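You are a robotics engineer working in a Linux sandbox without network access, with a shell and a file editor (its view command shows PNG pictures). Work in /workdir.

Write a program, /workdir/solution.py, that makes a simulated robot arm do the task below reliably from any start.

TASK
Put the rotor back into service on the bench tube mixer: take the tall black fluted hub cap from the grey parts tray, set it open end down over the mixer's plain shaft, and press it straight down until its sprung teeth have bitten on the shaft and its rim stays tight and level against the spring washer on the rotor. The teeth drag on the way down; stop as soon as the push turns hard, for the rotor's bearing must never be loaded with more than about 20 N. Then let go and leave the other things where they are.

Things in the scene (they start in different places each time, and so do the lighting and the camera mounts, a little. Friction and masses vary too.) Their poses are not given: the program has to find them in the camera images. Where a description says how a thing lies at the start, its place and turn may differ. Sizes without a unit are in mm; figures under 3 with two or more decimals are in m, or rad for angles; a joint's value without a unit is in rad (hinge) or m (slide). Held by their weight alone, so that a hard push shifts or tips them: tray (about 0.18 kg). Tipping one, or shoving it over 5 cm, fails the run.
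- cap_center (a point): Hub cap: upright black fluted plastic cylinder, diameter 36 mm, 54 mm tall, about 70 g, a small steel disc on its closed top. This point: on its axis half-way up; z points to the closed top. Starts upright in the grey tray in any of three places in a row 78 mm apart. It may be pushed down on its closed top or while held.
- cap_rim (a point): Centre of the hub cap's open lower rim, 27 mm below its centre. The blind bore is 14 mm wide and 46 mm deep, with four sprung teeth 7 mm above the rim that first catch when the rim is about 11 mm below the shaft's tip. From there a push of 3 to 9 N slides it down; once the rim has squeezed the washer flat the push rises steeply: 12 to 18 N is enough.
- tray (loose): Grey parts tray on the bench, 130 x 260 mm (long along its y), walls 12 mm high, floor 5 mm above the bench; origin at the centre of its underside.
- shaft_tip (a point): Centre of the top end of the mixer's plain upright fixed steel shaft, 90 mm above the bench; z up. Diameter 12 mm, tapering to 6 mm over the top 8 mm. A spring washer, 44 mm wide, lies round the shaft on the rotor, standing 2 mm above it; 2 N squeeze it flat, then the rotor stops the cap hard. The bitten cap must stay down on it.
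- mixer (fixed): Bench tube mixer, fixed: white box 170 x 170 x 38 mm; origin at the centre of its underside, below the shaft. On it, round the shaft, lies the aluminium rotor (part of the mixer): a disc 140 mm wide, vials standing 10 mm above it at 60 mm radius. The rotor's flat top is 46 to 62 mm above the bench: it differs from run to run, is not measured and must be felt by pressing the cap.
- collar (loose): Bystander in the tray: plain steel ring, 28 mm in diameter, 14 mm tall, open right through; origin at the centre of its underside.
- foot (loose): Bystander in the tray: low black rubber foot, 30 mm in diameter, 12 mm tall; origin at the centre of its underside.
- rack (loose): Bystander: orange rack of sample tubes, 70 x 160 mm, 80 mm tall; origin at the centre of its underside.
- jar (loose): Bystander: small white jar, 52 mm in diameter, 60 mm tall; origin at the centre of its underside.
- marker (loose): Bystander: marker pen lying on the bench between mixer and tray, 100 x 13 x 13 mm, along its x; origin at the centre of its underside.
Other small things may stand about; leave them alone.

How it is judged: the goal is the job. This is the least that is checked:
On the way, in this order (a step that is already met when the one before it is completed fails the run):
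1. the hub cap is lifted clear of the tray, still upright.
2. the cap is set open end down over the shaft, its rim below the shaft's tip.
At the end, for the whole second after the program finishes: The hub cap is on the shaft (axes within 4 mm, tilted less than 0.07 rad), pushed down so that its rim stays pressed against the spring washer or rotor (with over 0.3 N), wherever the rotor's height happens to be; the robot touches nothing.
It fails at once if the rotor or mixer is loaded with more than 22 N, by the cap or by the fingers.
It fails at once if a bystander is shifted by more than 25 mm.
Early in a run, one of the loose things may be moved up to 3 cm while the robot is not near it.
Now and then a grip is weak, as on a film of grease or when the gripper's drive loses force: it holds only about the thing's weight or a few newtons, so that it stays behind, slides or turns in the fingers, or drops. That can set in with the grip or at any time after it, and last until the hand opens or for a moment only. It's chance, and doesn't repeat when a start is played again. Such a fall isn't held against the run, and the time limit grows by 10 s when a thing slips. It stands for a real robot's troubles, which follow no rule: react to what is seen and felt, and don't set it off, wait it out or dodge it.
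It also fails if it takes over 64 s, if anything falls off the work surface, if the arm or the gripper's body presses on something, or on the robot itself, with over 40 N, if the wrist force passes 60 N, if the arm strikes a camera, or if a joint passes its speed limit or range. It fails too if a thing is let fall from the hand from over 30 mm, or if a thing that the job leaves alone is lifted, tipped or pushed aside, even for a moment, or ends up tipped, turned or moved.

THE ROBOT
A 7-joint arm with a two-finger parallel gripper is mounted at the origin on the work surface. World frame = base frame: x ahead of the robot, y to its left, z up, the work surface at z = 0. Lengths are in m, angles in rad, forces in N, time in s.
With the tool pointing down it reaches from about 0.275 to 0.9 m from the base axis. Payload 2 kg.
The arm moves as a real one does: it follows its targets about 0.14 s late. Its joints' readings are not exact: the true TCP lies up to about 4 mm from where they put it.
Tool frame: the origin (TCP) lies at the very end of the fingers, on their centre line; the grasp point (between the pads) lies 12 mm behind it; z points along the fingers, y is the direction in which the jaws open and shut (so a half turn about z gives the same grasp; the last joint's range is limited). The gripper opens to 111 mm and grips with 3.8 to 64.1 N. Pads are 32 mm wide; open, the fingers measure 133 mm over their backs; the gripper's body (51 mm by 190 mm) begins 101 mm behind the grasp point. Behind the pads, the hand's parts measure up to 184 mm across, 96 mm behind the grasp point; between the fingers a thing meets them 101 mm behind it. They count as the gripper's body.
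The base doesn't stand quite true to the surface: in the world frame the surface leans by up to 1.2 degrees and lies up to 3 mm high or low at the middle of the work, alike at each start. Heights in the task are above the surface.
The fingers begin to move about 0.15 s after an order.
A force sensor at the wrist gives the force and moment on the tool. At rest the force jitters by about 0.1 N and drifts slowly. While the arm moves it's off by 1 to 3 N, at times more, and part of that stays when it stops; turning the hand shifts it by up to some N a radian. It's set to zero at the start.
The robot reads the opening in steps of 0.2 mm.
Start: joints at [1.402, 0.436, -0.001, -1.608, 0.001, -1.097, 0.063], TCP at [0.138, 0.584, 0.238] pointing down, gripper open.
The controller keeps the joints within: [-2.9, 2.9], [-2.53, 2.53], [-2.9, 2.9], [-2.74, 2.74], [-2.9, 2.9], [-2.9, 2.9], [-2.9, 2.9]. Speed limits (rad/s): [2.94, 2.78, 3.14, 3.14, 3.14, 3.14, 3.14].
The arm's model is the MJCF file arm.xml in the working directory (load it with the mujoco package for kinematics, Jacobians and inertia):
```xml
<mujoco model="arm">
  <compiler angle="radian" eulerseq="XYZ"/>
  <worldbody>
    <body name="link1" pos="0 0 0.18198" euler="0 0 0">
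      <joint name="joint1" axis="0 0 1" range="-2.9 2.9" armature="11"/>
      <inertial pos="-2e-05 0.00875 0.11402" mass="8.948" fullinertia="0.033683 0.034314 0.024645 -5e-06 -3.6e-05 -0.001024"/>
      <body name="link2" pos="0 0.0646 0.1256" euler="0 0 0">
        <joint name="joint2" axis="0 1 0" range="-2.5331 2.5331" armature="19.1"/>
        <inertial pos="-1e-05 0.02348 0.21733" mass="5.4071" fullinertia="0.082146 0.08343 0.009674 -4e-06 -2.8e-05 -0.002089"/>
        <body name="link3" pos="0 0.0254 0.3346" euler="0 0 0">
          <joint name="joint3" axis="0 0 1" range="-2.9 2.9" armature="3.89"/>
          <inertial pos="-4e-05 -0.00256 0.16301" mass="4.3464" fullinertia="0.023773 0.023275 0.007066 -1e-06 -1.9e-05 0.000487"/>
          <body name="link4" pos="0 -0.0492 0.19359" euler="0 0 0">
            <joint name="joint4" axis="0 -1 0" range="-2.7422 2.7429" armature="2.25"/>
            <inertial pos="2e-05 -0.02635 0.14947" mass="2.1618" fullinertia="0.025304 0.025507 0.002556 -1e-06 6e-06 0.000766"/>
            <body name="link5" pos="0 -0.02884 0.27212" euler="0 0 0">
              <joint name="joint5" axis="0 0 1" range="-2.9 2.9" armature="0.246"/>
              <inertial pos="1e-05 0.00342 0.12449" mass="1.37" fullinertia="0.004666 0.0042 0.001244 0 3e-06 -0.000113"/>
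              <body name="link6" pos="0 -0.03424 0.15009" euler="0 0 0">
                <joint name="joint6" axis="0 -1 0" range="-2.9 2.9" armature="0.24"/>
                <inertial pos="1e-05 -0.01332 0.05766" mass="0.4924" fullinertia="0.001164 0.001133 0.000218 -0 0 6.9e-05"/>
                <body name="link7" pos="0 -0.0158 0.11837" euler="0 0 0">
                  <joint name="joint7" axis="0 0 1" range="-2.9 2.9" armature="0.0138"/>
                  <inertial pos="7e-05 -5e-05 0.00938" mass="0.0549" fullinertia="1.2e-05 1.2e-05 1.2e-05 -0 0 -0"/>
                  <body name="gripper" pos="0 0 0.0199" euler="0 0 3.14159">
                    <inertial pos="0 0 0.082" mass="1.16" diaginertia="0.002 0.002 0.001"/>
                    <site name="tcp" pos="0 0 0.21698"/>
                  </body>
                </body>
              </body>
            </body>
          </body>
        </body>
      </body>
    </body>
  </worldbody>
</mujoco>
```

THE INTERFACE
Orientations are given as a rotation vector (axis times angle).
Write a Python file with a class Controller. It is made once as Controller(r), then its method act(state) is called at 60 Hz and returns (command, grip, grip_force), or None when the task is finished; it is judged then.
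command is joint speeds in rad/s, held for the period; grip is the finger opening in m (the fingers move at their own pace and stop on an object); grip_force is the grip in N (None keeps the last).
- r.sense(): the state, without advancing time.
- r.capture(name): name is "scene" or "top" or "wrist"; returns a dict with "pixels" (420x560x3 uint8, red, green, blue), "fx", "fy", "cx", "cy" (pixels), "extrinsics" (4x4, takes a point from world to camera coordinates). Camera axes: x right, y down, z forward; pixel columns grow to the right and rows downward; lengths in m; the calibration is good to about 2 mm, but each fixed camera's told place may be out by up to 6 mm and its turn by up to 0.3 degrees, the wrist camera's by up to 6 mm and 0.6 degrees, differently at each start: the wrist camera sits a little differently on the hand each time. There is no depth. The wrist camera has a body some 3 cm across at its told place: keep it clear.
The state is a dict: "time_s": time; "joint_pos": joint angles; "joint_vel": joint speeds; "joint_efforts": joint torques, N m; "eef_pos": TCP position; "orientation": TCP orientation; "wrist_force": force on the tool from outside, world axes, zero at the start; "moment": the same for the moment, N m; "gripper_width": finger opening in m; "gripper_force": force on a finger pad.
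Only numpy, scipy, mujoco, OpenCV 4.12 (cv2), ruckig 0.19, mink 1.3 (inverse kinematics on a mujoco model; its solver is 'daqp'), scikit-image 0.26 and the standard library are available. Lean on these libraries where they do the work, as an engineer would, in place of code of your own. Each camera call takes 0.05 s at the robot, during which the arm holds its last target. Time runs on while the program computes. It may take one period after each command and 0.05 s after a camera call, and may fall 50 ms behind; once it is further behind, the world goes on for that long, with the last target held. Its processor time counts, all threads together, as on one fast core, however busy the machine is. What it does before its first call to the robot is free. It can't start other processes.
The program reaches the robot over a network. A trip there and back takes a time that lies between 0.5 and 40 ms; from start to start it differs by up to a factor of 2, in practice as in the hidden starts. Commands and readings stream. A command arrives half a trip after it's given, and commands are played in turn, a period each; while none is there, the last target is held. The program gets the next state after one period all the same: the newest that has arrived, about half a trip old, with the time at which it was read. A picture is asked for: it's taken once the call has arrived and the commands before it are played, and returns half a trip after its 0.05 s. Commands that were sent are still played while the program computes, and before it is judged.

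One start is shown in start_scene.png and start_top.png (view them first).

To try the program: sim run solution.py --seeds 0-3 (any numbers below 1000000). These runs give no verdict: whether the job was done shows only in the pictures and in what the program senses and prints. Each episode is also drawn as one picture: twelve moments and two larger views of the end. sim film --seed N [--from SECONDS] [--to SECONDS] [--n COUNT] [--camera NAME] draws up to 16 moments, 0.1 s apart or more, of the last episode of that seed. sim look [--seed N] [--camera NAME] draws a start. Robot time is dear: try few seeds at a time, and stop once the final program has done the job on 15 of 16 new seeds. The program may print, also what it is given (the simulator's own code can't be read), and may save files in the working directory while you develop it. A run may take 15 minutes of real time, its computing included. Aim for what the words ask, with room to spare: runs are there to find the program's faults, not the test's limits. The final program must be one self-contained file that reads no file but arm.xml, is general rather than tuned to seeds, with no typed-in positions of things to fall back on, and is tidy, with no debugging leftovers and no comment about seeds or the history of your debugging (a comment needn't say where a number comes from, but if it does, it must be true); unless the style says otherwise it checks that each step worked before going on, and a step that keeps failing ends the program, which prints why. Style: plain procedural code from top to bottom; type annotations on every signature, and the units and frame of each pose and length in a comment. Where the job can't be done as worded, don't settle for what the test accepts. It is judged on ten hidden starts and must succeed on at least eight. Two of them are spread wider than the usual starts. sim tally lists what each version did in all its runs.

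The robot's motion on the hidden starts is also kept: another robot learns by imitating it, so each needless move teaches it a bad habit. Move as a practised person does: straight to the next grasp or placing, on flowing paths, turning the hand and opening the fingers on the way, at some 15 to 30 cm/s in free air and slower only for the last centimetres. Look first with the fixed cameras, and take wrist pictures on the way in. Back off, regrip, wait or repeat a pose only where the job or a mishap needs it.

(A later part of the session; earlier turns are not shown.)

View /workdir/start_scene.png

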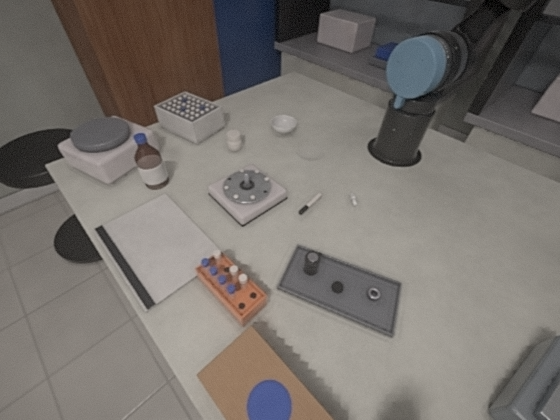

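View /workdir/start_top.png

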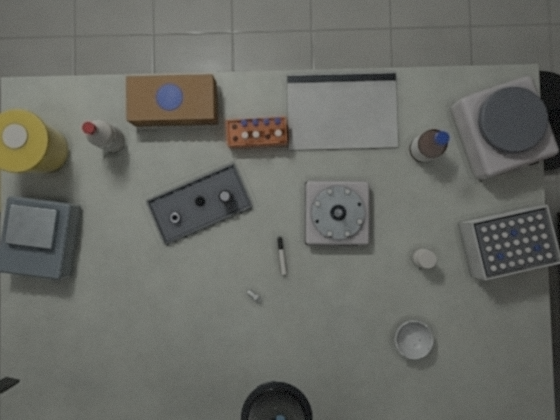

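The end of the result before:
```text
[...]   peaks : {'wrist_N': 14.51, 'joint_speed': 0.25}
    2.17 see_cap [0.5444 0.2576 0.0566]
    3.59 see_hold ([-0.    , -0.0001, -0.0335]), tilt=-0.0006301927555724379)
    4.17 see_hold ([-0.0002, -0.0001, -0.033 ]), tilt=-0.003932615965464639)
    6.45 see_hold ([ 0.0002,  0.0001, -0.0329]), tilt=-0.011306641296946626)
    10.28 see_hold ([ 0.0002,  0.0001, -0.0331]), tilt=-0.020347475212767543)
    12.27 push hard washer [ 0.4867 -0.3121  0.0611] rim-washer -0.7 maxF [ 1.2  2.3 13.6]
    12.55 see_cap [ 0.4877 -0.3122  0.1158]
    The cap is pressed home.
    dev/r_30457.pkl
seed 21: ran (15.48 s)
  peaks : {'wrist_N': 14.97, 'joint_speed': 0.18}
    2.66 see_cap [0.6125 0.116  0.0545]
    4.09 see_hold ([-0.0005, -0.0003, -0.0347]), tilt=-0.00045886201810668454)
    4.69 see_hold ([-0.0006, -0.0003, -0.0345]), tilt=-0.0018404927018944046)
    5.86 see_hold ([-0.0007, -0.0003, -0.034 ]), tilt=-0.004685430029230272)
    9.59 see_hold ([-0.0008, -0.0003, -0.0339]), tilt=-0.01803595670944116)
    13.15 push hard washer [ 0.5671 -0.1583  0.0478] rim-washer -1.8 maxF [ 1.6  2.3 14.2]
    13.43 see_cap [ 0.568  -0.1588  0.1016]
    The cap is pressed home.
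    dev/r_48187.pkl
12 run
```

```bash
cd /workdir; cat > dev/v.py <<'E'
from off import *
fo=S.fit_outline
def load(n):
    log,pics=pickle.load(open(f'dev/r_{n}.pkl','rb'));P=dict(top=pics[0],scene=pics[1],wrist=pics[2]);a=arm(P,pics[2]['s']);S.calibrate_wrist_camera(a)
    t=S.take_picture(a,'top');w=S.spot_washer(t);c=S.spot_cap(t,S.take_picture(a,'scene'),w)
    def V(p):P['wrist']=p;return S.take_wrist_picture(a)
    return log,pics,V,w,c
E
PYTHONPATH=dev:$PYTHONPATH python - <<'E'
from v import *
ims=[]
for n,t,k in((71237,'2.17','c'),(50850,'2.51','c'),(48680,'2.49','c'),(71237,'7.08','w'),(48680,'6.79','w'),(50850,'7.13','w'),(25420,'6.01','h'),(76297,'5.88','h'),(48680,'7.65','h'),(50850,'10.88','h'),(50850,'12.08','h'),(50850,'13.00','h')):
    S.fit_outline=fo;log,pics,V,w,c=load(n);p=[p for p in pics if p['tag']==t][0];v=V(p);rec.clear()
    def fo2(*x):
        o=fo(*x);print('  fit',x[1](0*o[0])[:3,3],o);return o
    S.fit_outline=fo2;print(n,t,c,w)
    if k=='c':S.see_cap(v,c,.045,.005);uv=S.project(v,c)
    elif k=='w':S.find_circle(v,w,S.WASHER_EDGES,.025,.008);uv=S.project(v,w)
    else:S.see_hold(v);uv=(293,270)
    print('  ',rec,uv)
    ims.append(cv2.resize(cv2.getRectSubPix(p['pixels'],(140,140),tuple(map(float,np.round(uv)))),None,fx=3,fy=3,interpolation=cv2.INTER_CUBIC)[...,::-1])
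cv2.imwrite('dev/z.png',np.vstack([np.hstack(ims[i:i+4]) for i in(0,4,8)]))
log=load(50850)[0]
for l in log[::6]:
    if 8<l['time_s']<12.2:print('%.2f'%l['time_s'],l['eef_pos']*1e3,l['wrist_force'],l['gripper_width'],l['gripper_force'])
E
```

View /workdir/dev/z.png

```text
71237 2.17 [0.584 0.321 0.059] [ 0.479 -0.147  0.056]
  fit [0.592 0.321 0.064] (array([-0.001,  0.   , -0.005,  0.   ]), 0.6166666666666667)
   [(0.71, 0.3, array([0.617, 0.306]))] [271.221 135.058]
50850 2.51 [0.623 0.195 0.059] [ 0.527 -0.18   0.056]
  fit [0.623 0.189 0.064] (array([-0.   ,  0.001,  0.01 ,  0.   ]), 0.5)
   [(0.63, 0.21, array([0.583, 0.209]))] [261.445 121.055]
48680 2.49 [0.584 0.153 0.059] [ 0.458 -0.126  0.056]
  fit [0.582 0.146 0.064] (array([-0.   ,  0.   ,  0.005,  0.   ]), 0.6)
   [(0.7, 0.34, array([0.599, 0.112]))] [255.315 126.349]
71237 7.08 [0.584 0.321 0.059] [ 0.479 -0.147  0.056]
  fit [ 0.481 -0.147  0.048] (array([ 0.   , -0.001,  0.001, -0.   ]), 0.6333333333333333)
   [(0.74, 0.21, array([ 0.502, -0.123]))] [358.461 158.471]
48680 6.79 [0.584 0.153 0.059] [ 0.458 -0.126  0.056]
  fit [ 0.448 -0.134  0.048] (array([0.001, 0.   , 0.006, 0.   ]), 0.65)
   [(0.76, 0.17, array([ 0.443, -0.109]))] [345.062 156.646]
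50850 7.13 [0.623 0.195 0.059] [ 0.527 -0.18   0.056]
  fit [ 0.52  -0.187  0.048] (array([0.003, 0.001, 0.011, 0.   ]), 0.8)
   [(0.76, 0.17, array([ 0.542, -0.203]))] [343.181 153.431]
25420 6.01 [0.47  0.039 0.059] [ 0.515 -0.3    0.056]
  fit [-0.    -0.    -0.035] (array([-0.002,  0.   ,  0.005, -0.079]), 0.9666666666666667)
   [(0.6, 0.25, array([-0.012, -0.007]))] (293, 270)
76297 5.88 [0.554 0.228 0.059] [ 0.53  -0.171  0.056]
  fit [-0.004  0.001 -0.024] (array([ 0.002, -0.   , -0.005, -0.065]), 1.0)
   [(0.67, -0.0, array([-0.034, -0.034]))] (293, 270)
48680 7.65 [0.584 0.153 0.059] [ 0.458 -0.126  0.056]
  fit [ 0.002 -0.    -0.035] (array([-0.002,  0.   ,  0.004, -0.067]), 1.0)
   [(0.69, 0.26, array([-0.012, -0.003]))] (293, 270)
50850 10.88 [0.623 0.195 0.059] [ 0.527 -0.18   0.056]
  fit [ 0.011 -0.    -0.024] (array([ 0.002,  0.   , -0.006, -0.284]), 0.9833333333333333)
   [(0.42, 0.37, array([-0.01 ,  0.006]))] (293, 270)
50850 12.08 [0.623 0.195 0.059] [ 0.527 -0.18   0.056]
  fit [ 0.003 -0.002 -0.035] (array([-0.001, -0.001,  0.002, -0.17 ]), 0.9833333333333333)
   [(0.8, 0.29, array([-0.007, -0.004]))] (293, 270)
50850 13.00 [0.623 0.195 0.059] [ 0.527 -0.18   0.056]
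   [(0.33, 0.23, array([-0.007,  0.011]))] (293, 270)
  fit [-0. -0. -0.] (array([-0.005, -0.001, -0.005, -0.009, -0.004,  0.   ]), 1.0)
8.02 [ 523.14  -185.694  124.112] [-0.243 -0.346 -0.543] 0.034933 6.631321683526039
8.12 [ 522.905 -185.853  122.942] [-0.199 -0.328 -0.533] 0.034933 4.817588226869702
8.22 [ 522.683 -186.076  121.654] [-0.091 -0.393 -0.224] 0.034933 4.694411242380738
8.32 [ 522.571 -186.224  120.501] [-0.21  -0.529 -0.608] 0.034933 4.691405380144715
8.42 [ 522.527 -186.315  119.479] [-0.295 -0.786 -0.489] 0.034933 4.691466065123677
8.52 [ 522.514 -186.338  118.496] [ 0.051 -0.69  -0.335] 0.034933 4.690364571288228
8.62 [ 522.518 -186.343  117.5  ] [-0.253 -0.359 -0.419] 0.034933 4.6912239119410515
8.72 [ 522.514 -186.339  116.491] [ 0.077 -0.354 -0.51 ] 0.034933 4.691933104768395
8.82 [ 522.56  -186.375  115.529] [-0.323 -0.775  0.366] 0.034933 4.590534903109074
8.92 [ 522.649 -186.42   114.607] [-0.056 -0.998  0.633] 0.034933 4.690036587417126
9.02 [ 522.637 -186.36   113.577] [-0.076 -0.909  0.705] 0.034933 4.691521525382996
9.12 [ 522.665 -186.226  112.511] [ 0.198 -0.798  0.66 ] 0.034933 4.691809751093388
9.22 [ 522.675 -186.218  111.493] [-0.082 -0.816  0.646] 0.034933 4.69197504222393
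9.32 [ 522.671 -186.213  110.479] [ 0.117 -0.678  0.576] 0.034933 4.691496156156063
9.42 [ 522.626 -186.193  109.457] [-0.109 -0.216 -0.242] 0.034933 4.691917933523655
9.52 [ 523.132 -186.21   108.499] [ 1.221 -0.075  0.735] 0.035126 4.6912481635808945
9.62 [ 523.207 -186.212  107.594] [1.151 0.07  0.611] 0.034933 4.6887794564827345
9.72 [ 523.149 -186.193  106.593] [1.623 0.017 0.522] 0.034933 4.691164093092084
9.82 [ 523.1  -186.18  105.57] [1.927 0.075 0.822] 0.034933 4.691952341236174
9.92 [ 523.066 -186.165  104.544] [2.254 0.445 0.637] 0.034933 4.691557836486027
10.02 [ 523.056 -186.155  103.485] [2.453 0.581 0.727] 0.034933 4.691614955663681
10.12 [ 523.041 -186.149  102.305] [2.194 0.638 0.97 ] 0.034933 4.692295202985406
10.22 [ 523.028 -186.117  101.089] [2.417 1.504 3.677] 0.03474 40.010025054216385
10.32 [ 523.325 -186.194  100.125] [2.578 1.818 3.609] 0.03474 40.01077998429537
10.42 [ 523.574 -186.225   98.914] [3.738 2.313 2.211] 0.03474 40.0125876814127
10.52 [ 523.774 -186.159   97.715] [4.012 3.268 3.339] 0.03474 40.01430597156286
10.62 [ 523.794 -185.944   96.526] [3.836 3.945 3.916] 0.03474 40.013826079666615
10.72 [ 523.734 -185.612   95.281] [3.512 4.545 2.492] 0.03474 40.01305438578129
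10.82 [ 523.609 -185.209   93.948] [3.084 4.683 3.201] 0.03474 40.01043263822794
10.97 [ 523.512 -184.713   92.115] [2.449 4.81  2.847] 0.03474 40.01029875129461
11.07 [ 523.578 -184.512   91.239] [2.518 4.414 2.941] 0.03474 40.0087895616889
11.17 [ 523.687 -184.331   90.344] [2.157 3.793 3.69 ] 0.03474 40.0067525357008
11.27 [ 523.767 -184.098   89.348] [2.436 3.722 3.589] 0.03474 40.00762548297644
11.37 [ 523.811 -183.854   88.41 ] [2.085 3.479 4.633] 0.03474 40.00771578401327
11.47 [ 523.847 -183.63    87.649] [1.595 3.602 6.935] 0.03474 40.006654523313046
11.57 [ 523.881 -183.43    87.048] [0.708 3.485 8.954] 0.03474 40.00621151179075
11.67 [ 523.915 -183.272   86.588] [ 0.005  3.247 10.801] 0.03474 40.0075675919652
11.77 [ 523.93  -183.167   86.27 ] [-0.221  2.918 12.049] 0.03474 40.00615485012531
11.87 [ 523.943 -183.095   86.074] [-0.286  2.607 12.474] 0.03474 40.00652689486742
11.97 [ 523.928 -183.086   85.892] [ 1.178 -0.866  0.558] 0.035705 0.0
12.07 [ 522.989 -182.988   84.957] [-0.344  0.04  -0.048] 0.057128 0.0
```

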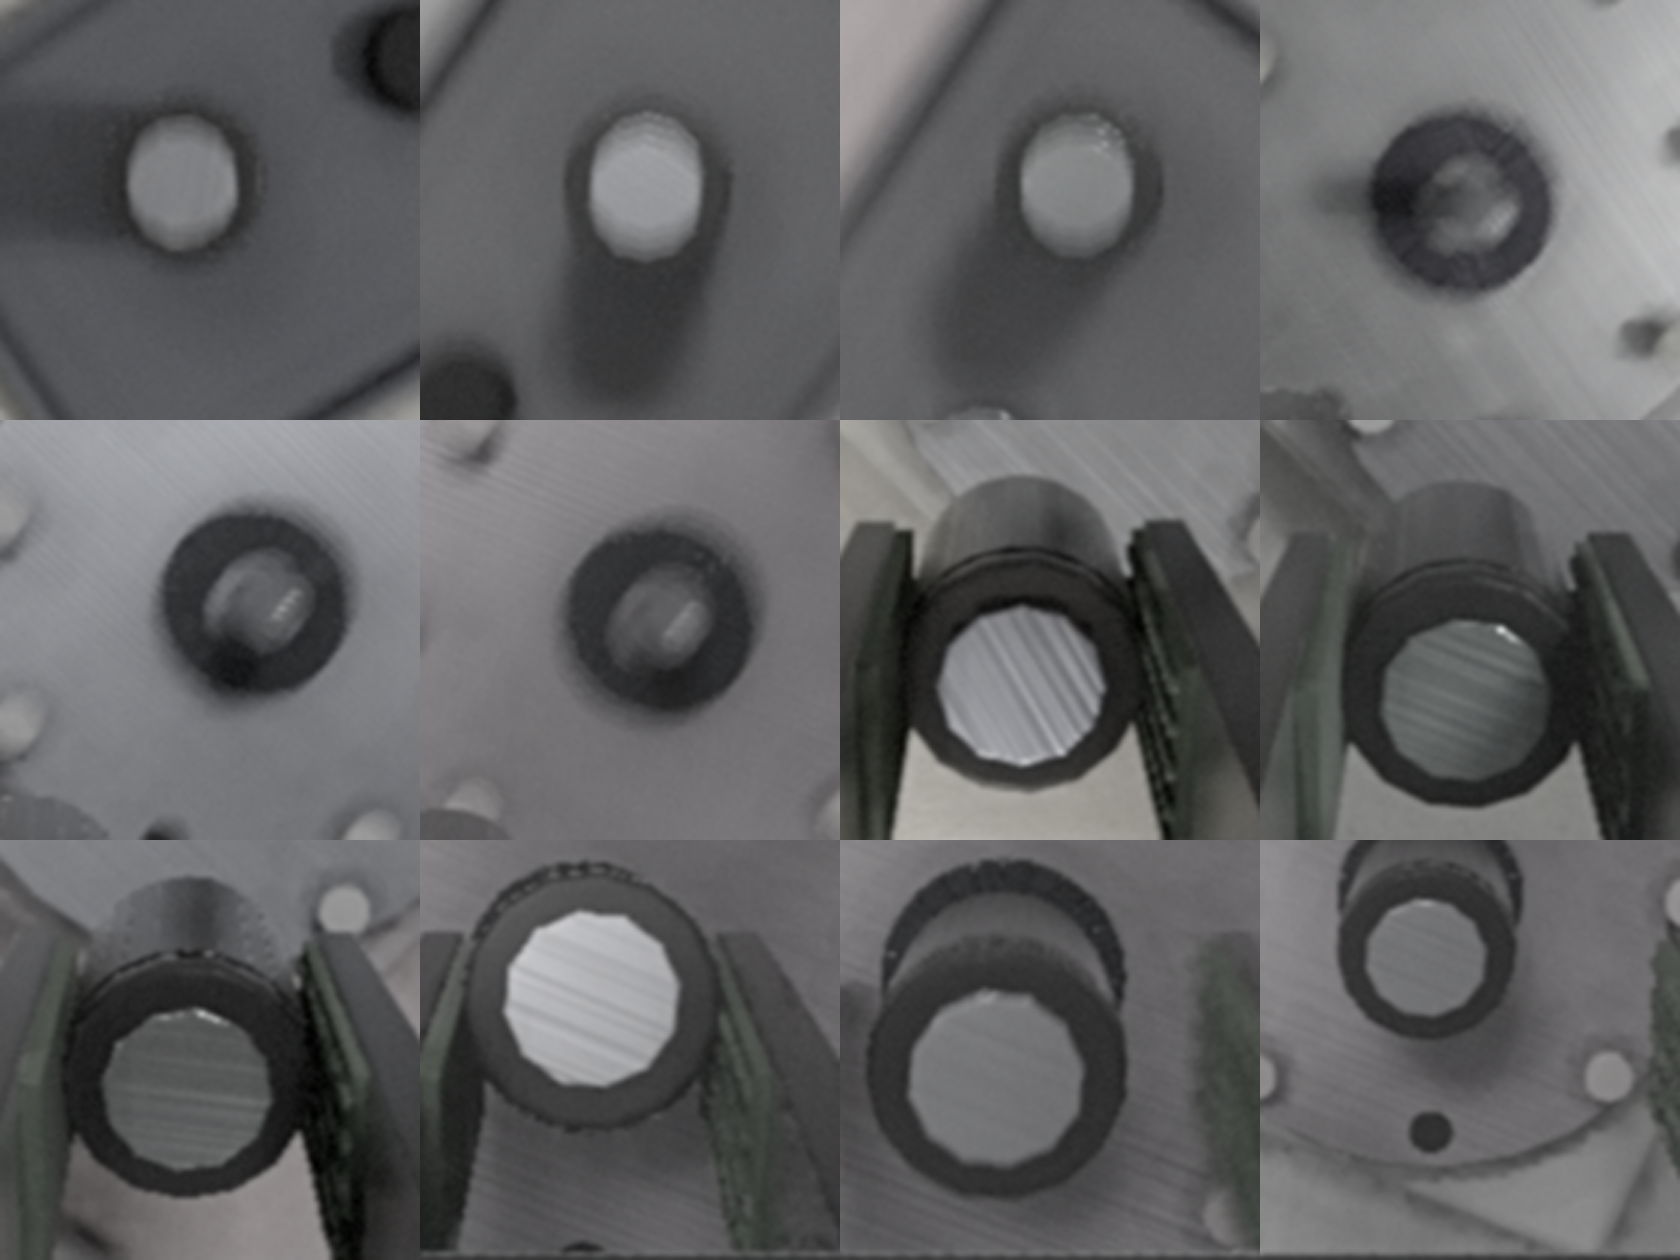

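```bash
cd /workdir; PYTHONPATH=dev python - <<'E'
from ed import *
rep('''DISC_RADIUS = 0.01155  # as its edge shows in the pictures
WASHER_RADIUS = 0.0222  # likewise
''','''DISC_RADIUS = 0.0117
WASHER_RADIUS = 0.022
''')
rep('''for wrist pictures
''','''for wrist pictures
    blur: float = 0.75  # px, the width over which edges are sought
''')
rep("sample(view, lines), 1.5, axis=1, order=1)","sample(view, lines), 2 * view.blur, axis=1, order=1)")
rep("np.arange(-reach - 2, reach + 2.25, 0.5)","np.arange(-reach - 4, reach + 4.25, 0.5)")
rep("slope[:, 4:-4].argmax(axis=1) + 4","slope[:, 8:-8].argmax(axis=1) + 8")
rep("abs(fit.fun[:len(points)]) < 1)","abs(fit.fun[:len(points)]) < view.blur + 0.3)")
rep('''def project(view''','''def smeared(view: View) -> View:
    """A picture taken on the move, in linear light, where blur leaves edges in place."""
    return replace(view, grey=255 * cv2.pow(view.grey / 255, 2.2), blur=2.0)


def project(view''')
between("def find_circle","# ---------------------------------------------------------------- finding",'''def search_circle(view: View, guess: Array, edges: tuple[tuple[float, float], ...],
                  aside: float, above: float) -> Array | None:
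    """Rough centre [m, world] of level round edges within aside and above [m] of a guess."""
    step = 0.00125  # m
    grid = level_grid(guess, aside + WASHER_RADIUS, aside + WASHER_RADIUS, step)
    levels = [grid + dz * UP for dz in np.linspace(-above, above, int(above / 0.006) + 2)]
    inside = np.all(abs(grid - guess) <= aside, axis=-1)
    scores = []
    for level in levels:
        plan = plan_view(view, level)
        # A dark hole in the middle marks the collar.
        hole = ring_mean(plan, step, 0.008, 0.011) - ring_mean(plan, step, 0, 0.005)
        scores.append(inside * (edge_score(plan, step, edges) - np.clip(hole - 0.2, 0, 0.4)))
    score, centre = best_point(np.array(scores), np.array(levels))
    return centre if score > 0.35 else None


def fit_circle(view: View, guess: Array, edge: tuple[float, float], span: float = np.pi,
               above: float = 0.05, lean: float = 1e-4) -> tuple[Array, float] | None:
    """Centre [m, world] and lean about y [rad] of a round edge near guess, if it fits.

    The edge shows for span [rad] either side of x. above [m] and lean [rad] say how far
    its height may be from the guess's and its plane from level.
    """
    radius, weight = edge
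    from_above = np.sign(np.linalg.inv(view.camera_from_world)[2, 3] - guess[2])
    points = circle(radius, span)
    ahead = transform(rigid(np.zeros(3), -0.01 * from_above * np.sign(weight) * UP), points)
    values, share = fit_outline(view, lambda v: rigid(guess + v[:3], np.array([0, v[3], 0])),
                                points, ahead, np.array([0.02, 0.02, above, lean]),
                                (5, 3) if span == np.pi else (12, 5, 3))
    return (guess + values[:3], float(values[3])) if share > 0.7 else None


''')
between("def see_cap(","# ---------------------------------------------------------------- moving",'''def see_round(view: View, guess: Array, edges: tuple[tuple[float, float], ...], aside: float,
              above: float, moving: bool = False) -> Array | None:
    """Centre [m, world] of the level disc or washer within aside and above [m] of a guess."""
    rough = search_circle(view, guess, edges, aside, above)
    if rough is None:
        return None
    found = fit_circle(smeared(view) if moving else view, rough, edges[0])
    if found is None or abs(found[0][2] - guess[2]) > above + 0.01:
        return None
    return found[0]


def sharpen_washer(view: View, washer: Array, yaw: float) -> Array:
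    """The washer's centre [m, world] from the arc that shows toward yaw [rad] past the cap."""
    world_from_washer = rigid(washer, yaw * UP)
    found = fit_circle(in_frame(view, world_from_washer), np.zeros(3), WASHER_EDGES[0],
                       span=1.3, above=0.001)
    return washer if found is None else transform(world_from_washer, found[0])


def see_hold(view: View, before: Hold | None = None) -> Hold | None:
    """How the cap sits between the fingers, if it does; before is the last known hold."""
    view = in_frame(view, view.world_from_tool)
    rough = search_circle(view, np.array([0, 0, -0.024]), DISC_EDGES, 0.016, 0.024)  # m, tool
    found = None if rough is None else fit_circle(view, rough, DISC_EDGES[0], lean=0.5)
    if found is None or abs(found[0][1]) > 0.004:
        return None
    disc, lean = found
    if before is None:
        return Hold(disc)
    if slip(before.disc, disc) < 0.0007:
        return Hold(disc, before.tilt)
    # The disc's shape gives the tilt roughly; the near edge of the rim sharpens it.
    tilts = lean + np.arange(-0.06, 0.09, 0.005)  # rad
    arcs = np.array([circle(CAP_RADIUS + gap, 0.9) for gap in (0.0005, -0.0008)])
    arcs[..., 2] = CAP_HEIGHT  # m, from the disc along the cap's axis
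    outside, inside = sample(view, project(view, np.stack(
        [transform(rigid(disc, np.array([0, tilt, 0])), arcs) for tilt in tilts], axis=1)))
    contrast = abs(np.median(outside - inside, axis=1))
    tilt = float(tilts[contrast.argmax()] if contrast.max() > 10 else lean)
    return Hold(disc, tilt if abs(tilt) > 0.025 else 0.0)


def slip(before: Array, now: Array) -> float:
    """How far [m] the held disc has surely moved between two sightings [m, tool].

    Along the wrist camera's line of sight the sightings scatter, so that counts less.
    """
    across, along = np.array([[0.93, 0, 0.37], [-0.37, 0, 0.93]]) @ (now - before)
    return float(max(abs(across), abs(along) - 0.004))


''')
rep('''    return EMPTY_WIDTH < arm.state["gripper_width"] < widest''','''    return EMPTY_WIDTH < arm.state["gripper_width"] < widest''')
rep('''            seen = see_hold(take_wrist_picture(arm))
            if seen is not None and seen.disc[2] < hold.disc[2] - 0.005:
                outcome = "slipped"
                break
            if seen is not None:
                rim_drop += seen.disc[2] - hold.disc[2]
''','''            seen = see_hold(take_wrist_picture(arm))
            if seen is not None and slip(hold.disc, seen.disc) > 0.0015:
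                outcome = "slipped"
                break
''')
rep("rim_z < SHAFT_TIP_Z - 0.019","rim_z < SHAFT_TIP_Z - 0.018")
between("def pick_up","def pose_for_rim",'''def pick_up(arm: Arm, guess: Array, yaw: float) -> Generator[Command, dict, Hold | None]:
    """Grasp the upright cap whose disc is near guess [m, world] at yaw [rad], and lift it."""
    arm.opening = OPEN_WIDTH
    if np.linalg.norm(ordered_pose(arm)[:2] - guess[:2]) > 0.05:
        yield from move(arm, make_pose(guess + 0.06 * UP, yaw), blend=0.035)
    yield from move(arm, make_pose(guess + 0.02 * UP, yaw), blend=0.025)
    disc = see_round(take_wrist_picture(arm), guess, DISC_EDGES, 0.045, 0.005, moving=True)
    if disc is None:
        yield from move(arm, make_pose(guess - tool_axes(yaw, 0) @ [0.05, 0, 0.08], yaw))
        yield from halt(arm, SETTLE_TIME)
        disc = see_round(take_wrist_picture(arm), guess, DISC_EDGES, 0.06, 0.012)
    if disc is None:
        print("No upright cap at the expected place.")
        return None
    grasp = make_pose(disc - GRIP_DEPTH * UP, yaw)  # m, rad, world
    if np.linalg.norm(disc[:2] - guess[:2]) > 0.012:
        yield from move(arm, make_pose(disc + 0.015 * UP, yaw), blend=0.012)
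    if not (yield from lower(arm, grasp)) or not (yield from close_hand(arm)):
        print("The fingers did not close on the cap.")
        return None
    grasped = see_hold(take_wrist_picture(arm))

    yield from move(arm, at_height(grasp, max(CARRY_Z, grasp[2] + 0.08)), 0.22, blend=0.05)
    hold = see_hold(take_wrist_picture(arm), grasped)
    if hold is not None and (grasped is None or slip(grasped.disc, hold.disc) < 0.001):
        return hold
    print("The cap slipped as it was lifted.")
    yield from halt(arm)
    if not hand_is_empty(arm):
        hold = see_hold(take_wrist_picture(arm), grasped) or hold or Hold(-0.01 * UP)
        yield from lower(arm, pose_for_rim(disc - CAP_HEIGHT * UP, hold, yaw))
    return None


''')
between("def set_down","def see_cap_on_shaft",'''def carry_to_shaft(arm: Arm, guess: Array, yaw: float,
                   hold: Hold) -> Generator[Command, dict, tuple[Array, Hold | None]]:
    """Bring the held cap to just above the shaft, whose washer is near guess [m, world].

    Returns the washer's centre [m, world] and the hold, which is None if the cap has fallen.
    """
    over = make_pose(at_height(guess, CARRY_Z), yaw)  # m, rad, world
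    for _ in range(TRIES):
        moving = bool(np.linalg.norm(ordered_pose(arm)[:2] - guess[:2]) > 0.1)
        if moving:
            yield from move(arm, over, blend=0.016, stop=hand_is_empty)
        else:
            yield from move(arm, make_pose(over[:3] - 0.05 * tool_axes(yaw, 0)[:, 0], yaw))
            yield from halt(arm, SETTLE_TIME)
        if hand_is_empty(arm):
            return guess, None
        view = take_wrist_picture(arm)
        washer = see_round(view, at_height(guess, WASHER_Z), WASHER_EDGES, 0.025, 0.008, moving)
        if washer is not None:
            break
    else:
        raise JobFailed("the wrist camera does not show the washer round the shaft")

    hold = see_hold(view, hold) or hold
    for _ in range(TRIES):
        entry = pose_for_rim(at_height(washer, ENTRY_Z), hold, yaw)  # m, rad, world
        yield from move(arm, entry, stop=hand_is_empty)
        yield from halt(arm, SETTLE_TIME)
        if hand_is_empty(arm):
            return washer, None
        view = take_wrist_picture(arm)
        washer = sharpen_washer(view, washer, yaw)
        before, hold = hold, see_hold(view, hold) or hold
        if slip(before.disc, hold.disc) < 0.001:
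            break
    return washer, hold


def fit_on_shaft(arm: Arm, washer: Array, yaw: float,
                 hold: Hold) -> Generator[Command, dict, tuple[Array, bool]]:
    """Carry the cap to the shaft at washer [m, world] and push it down while holding it.

    Returns the washer's centre as last seen and whether the push turned hard.
    """
    for _ in range(TRIES):
        washer, hold = yield from carry_to_shaft(arm, washer, yaw, hold)
        if hold is None:
            print("The cap fell from the fingers.")
            return washer, False
        to_rim = tool_axes(*ordered_pose(arm)[3:]) @ rim_in_tool(hold)  # m, world
        outcome = yield from push_down(arm, washer, to_rim, hold)
        if outcome == "hard":
            return washer, True
        if outcome == "slipped":
            print("The cap slipped during the push.")
            return washer, False
        print("The cap caught on the shaft's tip.")
        yield from rise(arm, CARRY_Z, blend=0.01)
    raise JobFailed("the cap does not go over the shaft")


''')
rep("washer: Array, rim_drop: float,","washer: Array, to_rim: Array,")
rep("washer is in m, world; rim_drop [m] is the rim's depth under the TCP; hold is None","washer and to_rim, the way from the TCP to the rim, are in m, world; hold is None")
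rep('''        rim_z = arm.state["eef_pos"][2] - rim_drop  # m, world
''','''        rim_z = arm.state["eef_pos"][2] + to_rim[2]  # m, world
''')
rep('''        aside = force[:2] - np.clip(force[:2], -1.5, 1.5)  # N, world
        yield from glide(arm, np.array([*np.clip(0.0008 * aside, -0.006, 0.006), -speed]))
''','''        aside = 0.0008 * (force[:2] - np.clip(force[:2], -1.2, 1.2))  # m/s, world
        if rim_z > SHAFT_TIP_Z:
            aside += 4.0 * (washer - to_rim - ordered_pose(arm)[:3])[:2]
        yield from glide(arm, np.array([*np.clip(aside, -0.01, 0.01), -speed]))
''')
rep("disc = see_cap(take_wrist_picture(arm), middle, 0.012, 0.024)","disc = see_round(take_wrist_picture(arm), middle, DISC_EDGES, 0.018, 0.024)")
rep("disc = see_cap(take_wrist_picture(arm), below, 0.045, 0.005)","disc = see_round(take_wrist_picture(arm), below, DISC_EDGES, 0.045, 0.005)")
rep("push_down(arm, washer, CAP_HEIGHT, None)","push_down(arm, washer, -CAP_HEIGHT * UP, None)")
rep("at_height((disc + washer) / 2, max","at_height(washer, max")
rep("np.linalg.norm(gap[:2]) < 0.005","np.linalg.norm(gap[:2]) < 0.003")
rep("BUMP_FORCE = 12.0  # N","SETTLE_TIME = 0.15  # s, for the arm to catch up with its target\nBUMP_FORCE = 12.0  # N")
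rep('''            yield from halt(arm, 0.15)
            disc''','''            yield from halt(arm, SETTLE_TIME)
            disc''')
rep("halt(arm, 0.15)","halt(arm, SETTLE_TIME)")
E
sed -i "s/'see_cap',/'see_round','sharpen_washer',/; s/\[2\]-d-w\[2\]/[2]+d[2]-w[2]/" dev/tail.py
PYTHONPATH=dev:$PYTHONPATH python - <<'E'
from v import *
S.best_point=bp
for n,tw in((14892,'5.94'),(69576,'11.80'),(71237,'7.08'),(32793,'5.91'),(71661,'6.47'),(18406,'5.79'),(50850,'7.13'),(76297,'5.88'),(49001,'6.07'),(43281,'5.89'),(48680,'6.79'),(30457,'6.45'),(48187,'5.86')):
    log,pics,V,w,c=load(n);v=V([p for p in pics if p['tag']==tw][0]);W=S.see_round(v,w,S.WASHER_EDGES,.025,.008,True);h=S.see_hold(v,S.Hold(np.zeros(3)))
    e=S.see_round(V(pics[-1]),W+[0,0,.06],S.DISC_EDGES,.018,.024)
    print(n,S.see_round(V(pics[3]),c,S.DISC_EDGES,.045,.005,True)*1e3,W*1e3,(e-W)*1e3,h.disc*1e3,h.tilt)
for f in sorted(glob.glob('dev/p2_*')):
    P={p['tag']:p for p in pickle.load(open(f,'rb'))[1]};P['wrist']=P['start'];a=arm(P,P['start']['s']);S.calibrate_wrist_camera(a);w=S.spot_washer(S.take_picture(a,'top'))
    P['wrist']=P['m'];W=S.see_round(S.take_wrist_picture(a),w,S.WASHER_EDGES,.025,.008,True);P['wrist']=P['over'];v=S.take_wrist_picture(a);P['wrist']=P['open'];e=S.see_cap_on_shaft(a,W)
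    print((e-W)*1e3,[(e-S.sharpen_washer(v,W+d,-np.pi/4))*1e3 for d in([0,0,0],[0,-.005,0],[.003,.003,.003])],S.see_hold(v,S.Hold(np.zeros(3))).tilt)
E
```

```text
14892 [548.789 240.248  54.842] [ 583.598 -204.109   63.596] [ 0.055  0.149 54.204] [ -0.661  -0.263 -30.239] 0.0
69576 [405.387 349.261  53.051] [ 502.808 -339.635   64.657] [-0.09   0.659 50.351] [  0.227  -0.152 -35.158] 0.0
71237 [592.203 320.983  53.822] [ 481.202 -147.359   52.499] [ 0.55   2.948 51.298] [  1.473  -0.301 -33.989] 0.0
32793 [506.637 346.257  54.882] [ 543.2   -166.678   51.706] [ 1.477 -1.008 51.061] [ -0.386  -0.08  -32.34 ] 0.0
71661 [610.354 150.215  52.638] [ 446.98  -291.481   52.558] [ 0.469 -0.029 50.063] [ -0.845  -0.123 -32.073] 0.0
18406 [490.295 140.206  54.688] [ 477.423 -229.6     53.637] [ 1.677 -0.837 50.872] [ -1.199  -0.156 -32.302] -0.0282037322682743
50850 [623.065 190.14   60.995] [ 523.195 -184.536   61.859] [ 0.805  3.719 49.307] [ -0.002  -0.302 -31.527] 0.0
76297 [555.321 232.602  54.853] [ 531.593 -165.501   63.275] [ 1.292 -0.362 49.92 ] [ -1.741   0.279 -29.763] 0.0
49001 [633.508 166.98   53.543] [ 546.178 -174.986   57.577] [ 0.583  1.42  49.098] [ -1.897   0.271 -25.787] 0.0
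43281 [383.577 407.881  54.562] [ 588.924 -143.148   55.838] [-0.579  1.084 49.196] [ -2.975   0.155 -29.273] 0.0
48680 [581.831 146.317  54.088] [ 450.709 -133.83    58.183] [ 2.121  1.952 51.153] [ -0.128  -0.261 -31.063] 0.0
30457 [544.27  257.525  54.427] [ 487.292 -312.059   64.116] [ 0.312 -0.059 51.388] [  0.295   0.064 -33.095] 0.0
48187 [612.423 115.906  51.778] [ 567.617 -158.201   50.684] [ 0.442 -0.7   51.065] [ -0.548  -0.334 -34.307] 0.0
[ 0.291 -0.582 50.406] [array([ 0.774, -0.766, 52.129]), array([ 0.774, -0.766, 52.128]), array([ 0.881, -0.834, 52.927])] 0.0
[ 0.258 -0.531 50.392] [array([ 0.627, -0.58 , 51.668]), array([ 0.627, -0.579, 51.666]), array([ 0.674, -0.617, 52.047])] 0.0
[ 0.612 -0.391 51.203] [array([ 1.165, -0.529, 54.393]), array([ 1.166, -0.529, 54.398]), array([ 1.26 , -0.594, 55.168])] 0.0
[-0.044 -0.453 49.801] [array([ 0.7  , -0.779, 52.363]), array([ 0.7  , -0.778, 52.362]), array([ 0.802, -0.842, 53.25 ])] 0.0
```

```bash
cd /workdir; PYTHONPATH=dev python - <<'E'
from ed import *
rep('''    found = fit_circle(smeared(view) if moving else view, rough, edges[0])
''','''    radius, weight = edges[0]
    if moving:  # in linear light an edge shows a little toward its lighter side
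        view, radius = smeared(view), radius + 0.00013 * np.sign(weight)
    found = fit_circle(view, rough, (radius, weight))
''')
rep("span=1.3, above=0.001","span=1.3, above=1e-4")
rep("abs(tilt) > 0.025","abs(tilt) > 0.03")
rep('''        if hold is not None and rim_z > SHAFT_TIP_Z - 0.005 and force[2] > BLOCKED_FORCE:
''','''        allowed = BLOCKED_FORCE if rim_z > SHAFT_TIP_Z - 0.005 else HARD_FORCE  # N
        if hold is not None and rim_z > SHAFT_TIP_Z - 0.010 and force[2] > allowed:
''')
rep("return disc if score > 1.2 else None","return disc if score > 1.1 else None")
rep('''def see_round(''','''def spot_fallen_cap(first: View, now: View) -> Array:
    """Rough place [m, world] of the dropped cap: where the top picture has turned dark."""
    step = 0.003  # m
    grid = bench_grid(CAP_RADIUS, step)
    darkening = plan_view(first, grid) - plan_view(now, grid)
    darkening = np.maximum(darkening - np.median(darkening), 0)
    score, place = best_point(ring_mean(darkening, step, 0, 0.022)
                              - ring_mean(darkening, step, 0.04, 0.06), grid)
    if score < 0.12:
        raise JobFailed("the dropped cap is nowhere within reach")
    return place


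def see_lying_cap(view: View, guess: Array) -> tuple[Array, float]:
    """Centre [m, world] and axis heading [rad, world] of the cap lying near guess."""
    step = 0.0015  # m
    grid = level_grid(guess, 0.06, 0.06, step)
    plan = plan_view(view, grid)
    x, y = kernel_axes(0.04, step)
    fits = []
    for heading in np.radians(np.arange(0, 180, 4)):
        along, across = (x * np.cos(heading) + y * np.sin(heading),
                         y * np.cos(heading) - x * np.sin(heading))  # m
        outside = np.maximum(abs(along) - CAP_HEIGHT / 2, abs(across) - CAP_RADIUS)  # m
        kernel = np.sign(outside) * (abs(outside) < 0.005)
        kernel /= np.where(kernel > 0, np.sum(kernel > 0), np.sum(kernel < 0))
        fits.append((*best_point(cv2.filter2D(plan, -1, kernel), grid), float(heading)))
    score, centre, heading = max(fits, key=lambda fit: fit[0])
    if score < 0.15:
        raise JobFailed("the wrist camera does not show the dropped cap")
    return centre, heading


def top_faces_camera(view: View, centre: Array, heading: float) -> bool:
    """Whether the cap lying at centre [m, world] has its disc toward heading [rad, world]."""
    facing = Rotation.from_euler("ZY", [heading, np.pi / 2])
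    end = in_frame(view, rigid(centre + facing.apply(CAP_HEIGHT / 2 * UP), facing.as_rotvec()))
    return see_round(end, np.zeros(3), DISC_EDGES, 0.012, 0.005) is not None


def see_round(''')
between("def find_cap_again","class Controller",'''def stand_cap_up(arm: Arm, centre: Array, heading: float, spot: Array,
                 free_heading: float) -> Generator[Command, dict, None]:
    """Stand the cap lying at centre on spot [both m, world].

    heading is that of its axis and free_heading a side of the spot with room for the hand
    [rad, world]. The hand takes the cap leaning 45 degrees one way and leaves it leaning
    45 degrees the other way.
    """
    outward = np.arctan2(centre[1], centre[0])  # rad, world
    yaw = outward + (heading - outward + np.pi / 2) % np.pi - np.pi / 2
    lean = np.pi / 4  # rad
    yield from move(arm, make_pose(at_height(centre, 0.08), yaw, lean))
    yield from halt(arm, SETTLE_TIME)
    if not top_faces_camera(take_wrist_picture(arm), centre, yaw):
        lean = -lean
    to_top = np.sign(lean) * tool_axes(yaw, 0)[:, 0]  # world
    grasp = make_pose(centre - 0.011 * to_top, yaw, lean)  # m, rad, world
    yield from move(arm, at_height(grasp, 0.07), blend=0.005)
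    if not (yield from lower(arm, grasp)) or not (yield from close_hand(arm)):
        print("The fingers did not close on the lying cap.")
        return
    disc = centre + CAP_HEIGHT / 2 * to_top  # m, world
    hold = Hold((disc - grasp[:3]) @ tool_axes(yaw, lean), -lean)
    yaw = free_heading if hold.tilt > 0 else free_heading + np.pi
    yield from rise(arm, 0.11, blend=0.03)
    for height, blend in ((0.07, 0.02), (0.007, 0.0)):  # m
        pose = pose_for_rim(spot + height * UP, hold, yaw)
        if not (yield from move(arm, pose, blend=blend, stop=hand_is_empty)):
            return
    yield from lower(arm, pose_for_rim(spot - 0.007 * UP, hold, yaw), ENTRY_SPEED)


def let_go(arm: Arm) -> Generator[Command, dict, None]:
    """Open the hand and take it up, upright, to where it can look down on the cap."""
    yield from open_hand(arm)
    yield from rise(arm, LOOK_Z, blend=0.03)
    pose = ordered_pose(arm)  # m, rad, world
    yield from move(arm, make_pose(at_height(pose[:3], LOOK_Z), pose[3]))
    yield from halt(arm, SETTLE_TIME)


def recover_cap(arm: Arm, first: Survey) -> Generator[Command, dict, Array]:
    """Find the lost cap and stand it up if it has toppled; returns its disc [m, world]."""
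    for _ in range(TRIES):
        below = at_height(ordered_pose(arm)[:3], first.disc[2])  # m, world
        disc = see_round(take_wrist_picture(arm), below, DISC_EDGES, 0.06, 0.008)
        if disc is not None:
            return disc
        yield from move(arm, first.pose)
        yield from halt(arm, SETTLE_TIME)
        place = spot_fallen_cap(first.top, take_picture(arm, "top"))  # m, world
        under_camera = tool_axes(first.yaw, 0) @ [0.066, 0, 0]  # m, world
        yield from move(arm, make_pose(at_height(place - under_camera, CARRY_Z), first.yaw))
        yield from halt(arm, SETTLE_TIME)
        view = take_wrist_picture(arm)
        disc = see_round(view, at_height(place, CAP_HEIGHT + 0.03), DISC_EDGES, 0.03, 0.035)
        if disc is not None:
            return disc
        if np.linalg.norm(place[:2] - first.washer[:2]) < 0.1:
            raise JobFailed("the cap lies on the mixer, where grasping it would load the rotor")
        print("The cap has toppled.")
        yield from stand_cap_up(arm, *see_lying_cap(view, place), first.disc - CAP_HEIGHT * UP,
                                first.yaw - LOOK_AHEAD)
        yield from let_go(arm)
    raise JobFailed("the cap cannot be stood up again")


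def survey(arm: Arm) -> Survey:
    """Look the bench over with the fixed cameras."""
    top = take_picture(arm, "top")
    washer = spot_washer(top)  # m, world
    disc = spot_cap(top, take_picture(arm, "scene"), washer)  # m, world
    heading = float(np.arctan2(washer[1] - disc[1], washer[0] - disc[0]))  # rad, world
    return Survey(top, ordered_pose(arm), disc, washer, heading + LOOK_AHEAD)


def do_job(arm: Arm) -> Generator[Command, dict, None]:
    """The whole job, from the first look to letting go."""
    first = survey(arm)
    calibrate_wrist_camera(arm)
    disc, washer = first.disc, first.washer  # m, world

    # Fetch the cap and push it down in the hand; start over if it does not get on the shaft.
    for _ in range(TRIES):
        hard = False
        hold = yield from pick_up(arm, disc, first.yaw)
        if hold is not None:
            washer, hard = yield from fit_on_shaft(arm, washer, first.yaw, hold)
        yield from open_hand(arm)
        disc = see_cap_on_shaft(arm, washer) if hard else None
        if not is_seated(disc, washer):
            yield from let_go(arm)
            disc = see_cap_on_shaft(arm, washer)
        if disc is not None:
            break
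        disc = yield from recover_cap(arm, first)
    else:
        raise JobFailed("the cap is still not on the shaft after several tries")

    # A cap that slipped on the shaft is pushed home by its top.
    for _ in range(2):
        if hard and is_seated(disc, washer):
            break
        hard = yield from push_on_top(arm, washer)
        disc = see_cap_on_shaft(arm, washer)
    yield from rise(arm, washer[2] + CAP_HEIGHT + 0.025)
    if not (hard and is_seated(disc, washer)):
        raise JobFailed("the cap does not sit down on the washer")
    print("The cap is pressed home.")


''')
between("def is_seated","def stand_cap_up",'''def is_seated(disc: Array | None, washer: Array) -> bool:
    """Whether the cap's disc is seen where it belongs over the flat washer [both m, world]."""
    if disc is None:
        return False
    gap = disc - washer - (CAP_HEIGHT - WASHER_TRAVEL) * UP  # m, world
    return bool(np.linalg.norm(gap[:2]) < 0.0035 and gap[2] < 0.007)


def push_on_top(arm: Arm, washer: Array) -> Generator[Command, dict, bool]:
    """Push the cap onto the washer [m, world] with shut fingertips; True if it turned hard."""
    yield from rise(arm, LOOK_Z)
    arm.opening = 0.0
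    yield from move(arm, make_pose(at_height(washer, LOOK_Z), ordered_pose(arm)[3]))
    yield from halt(arm, SETTLE_TIME)
    outcome = yield from push_down(arm, washer, -CAP_HEIGHT * UP, None)
    yield from halt(arm, SETTLE_TIME)
    yield from rise(arm, washer[2] + CAP_HEIGHT + 0.025)
    yield from open_hand(arm)
    return outcome == "hard"


''')
rep('''AIR_SPEED = 0.28''','''LOOK_Z = ENTRY_Z + CAP_HEIGHT  # m, world, of the TCP: clear of a cap left on the shaft
LOOK_AHEAD = 0.7  # rad, from the carry's heading to the hand's: the shaft shows past the cap
AIR_SPEED = 0.28''')
rep('''@dataclass
class Arm:''','''@dataclass
class Survey:
    """What the first look found."""
    top: View
    pose: Array  # m, rad, world: there the arm is out of the top camera's way
    disc: Array  # m, world
    washer: Array  # m, world
    yaw: float  # rad, world, of the hand throughout the job


@dataclass
class Arm:''')
rep("washer: Array) -> Array | None:\n    \"\"\"Rough disc","washer: Array) -> Array:\n    \"\"\"Rough disc")
rep("    return disc if score > 1.1 else None",'''    if score < 1.1:
        raise JobFailed("the hub cap is not in the fixed cameras' pictures")
    return disc''')
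rep("[0, 0, 0.01, 0, 0, 0, 0]","[0, 0, 0.01, 0, 0.01, 0, 0]")
E
cat > dev/go.sh <<'E'
cat solution.py dev/tail.py $2 > logged.py; sim run logged.py --seeds $1 | grep -v -e drawn -e printed -e spot_cap | sed 's/(forces smoothed.*limit)//; s/Hold(disc=array//'
E
sh dev/go.sh 10-11; sh dev/go.sh 15-16
```

```text
seed 10: ran (16.93 s)
  peaks : {'wrist_N': 14.56, 'joint_speed': 0.22}
    2.84 see_round [0.4647 0.0394 0.056 ]
    4.11 see_hold ([-0.0011, -0.    , -0.0323]), tilt=0.0)
    4.69 see_hold ([-0.0015,  0.0002, -0.032 ]), tilt=0.0)
    6.19 see_round [ 0.5119 -0.2982  0.0625]
    6.19 see_hold ([-0.0015,  0.0002, -0.0319]), tilt=0.0)
    6.88 sharpen_washer [ 0.5119 -0.2981  0.0625]
    6.88 see_hold ([-0.0013,  0.0002, -0.0324]), tilt=0.0)
    10.13 see_hold ([-0.0004,  0.0002, -0.0359]), tilt=0.0)
    14.60 push hard washer [ 0.5119 -0.2981  0.0625] rim-washer -8.0 maxF [ 2.4  2.  13.7]
    14.88 see_round [ 0.5118 -0.2975  0.1147]
    The cap is pressed home.
    dev/r_25420.pkl
seed 11: ran (15.62 s)
  peaks : {'wrist_N': 17.44, 'joint_speed': 0.3}
    2.41 see_round [0.5918 0.3215 0.0568]
    3.66 see_hold ([-0.0016, -0.0002, -0.0327]), tilt=0.0)
    4.24 see_hold ([-0.0014, -0.0002, -0.0331]), tilt=0.0)
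    6.24 see_round [ 0.481  -0.1472  0.0521]
    6.24 see_hold ([-0.0012, -0.0003, -0.0338]), tilt=0.0)
    6.93 sharpen_washer [ 0.4815 -0.1448  0.0521]
    6.93 see_hold ([-0.0012, -0.0003, -0.0339]), tilt=0.0)
    10.13 see_hold ([-0.0011, -0.0003, -0.034 ]), tilt=0.0)
    13.32 push hard washer [ 0.4815 -0.1448  0.0521] rim-washer -1.7 maxF [ 1.5  2.1 16.4]
    13.60 see_round [ 0.482  -0.145   0.1046]
    The cap is pressed home.
    dev/r_71237.pkl
2 run
seed 15: ran (16.22 s)
  peaks : {'wrist_N': 15.26, 'joint_speed': 0.22}
    2.76 see_round [0.6229 0.1912 0.0538]
    4.04 see_hold ([-0.0024, -0.0003, -0.0329]), tilt=0.0)
    4.64 see_hold ([-0.0026, -0.0003, -0.0326]), tilt=0.0)
    6.29 see_round [ 0.5228 -0.1844  0.0607]
    6.29 see_hold ([-0.0027, -0.0003, -0.0326]), tilt=0.0)
    6.97 sharpen_washer [ 0.5236 -0.1815  0.0606]
    6.97 see_hold ([-0.0026, -0.0003, -0.0329]), tilt=0.0)
    10.20 see_hold ([-0.0026, -0.0003, -0.0327]), tilt=0.0)
    13.90 push hard washer [ 0.5236 -0.1815  0.0606] rim-washer -5.3 maxF [ 1.2  3.5 14.1]
    14.18 see_round [ 0.5245 -0.1819  0.1109]
    The cap is pressed home.
    dev/r_50850.pkl
seed 16: ran (15.57 s)
  peaks : {'wrist_N': 15.18, 'joint_speed': 0.23}
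    2.49 see_round [0.5555 0.2327 0.0571]
    3.74 see_hold ([-0.0017,  0.    , -0.0303]), tilt=0.0)
    4.33 see_hold ([-0.0017,  0.    , -0.0302]), tilt=0.0)
    6.05 see_round [ 0.5312 -0.1655  0.0613]
    6.05 see_hold ([-0.0018, -0.    , -0.0299]), tilt=0.0)
    6.70 sharpen_washer [ 0.5312 -0.1652  0.0613]
    6.70 see_hold ([-0.0019, -0.    , -0.0298]), tilt=0.0)
    9.88 see_hold ([-0.0018, -0.    , -0.0302]), tilt=0.0)
    13.28 push hard washer [ 0.5312 -0.1652  0.0613] rim-washer -4.5 maxF [ 2.   2.3 14.4]
    13.56 see_round [ 0.5323 -0.1659  0.1129]
    The cap is pressed home.
    dev/r_76297.pkl
2 run
```

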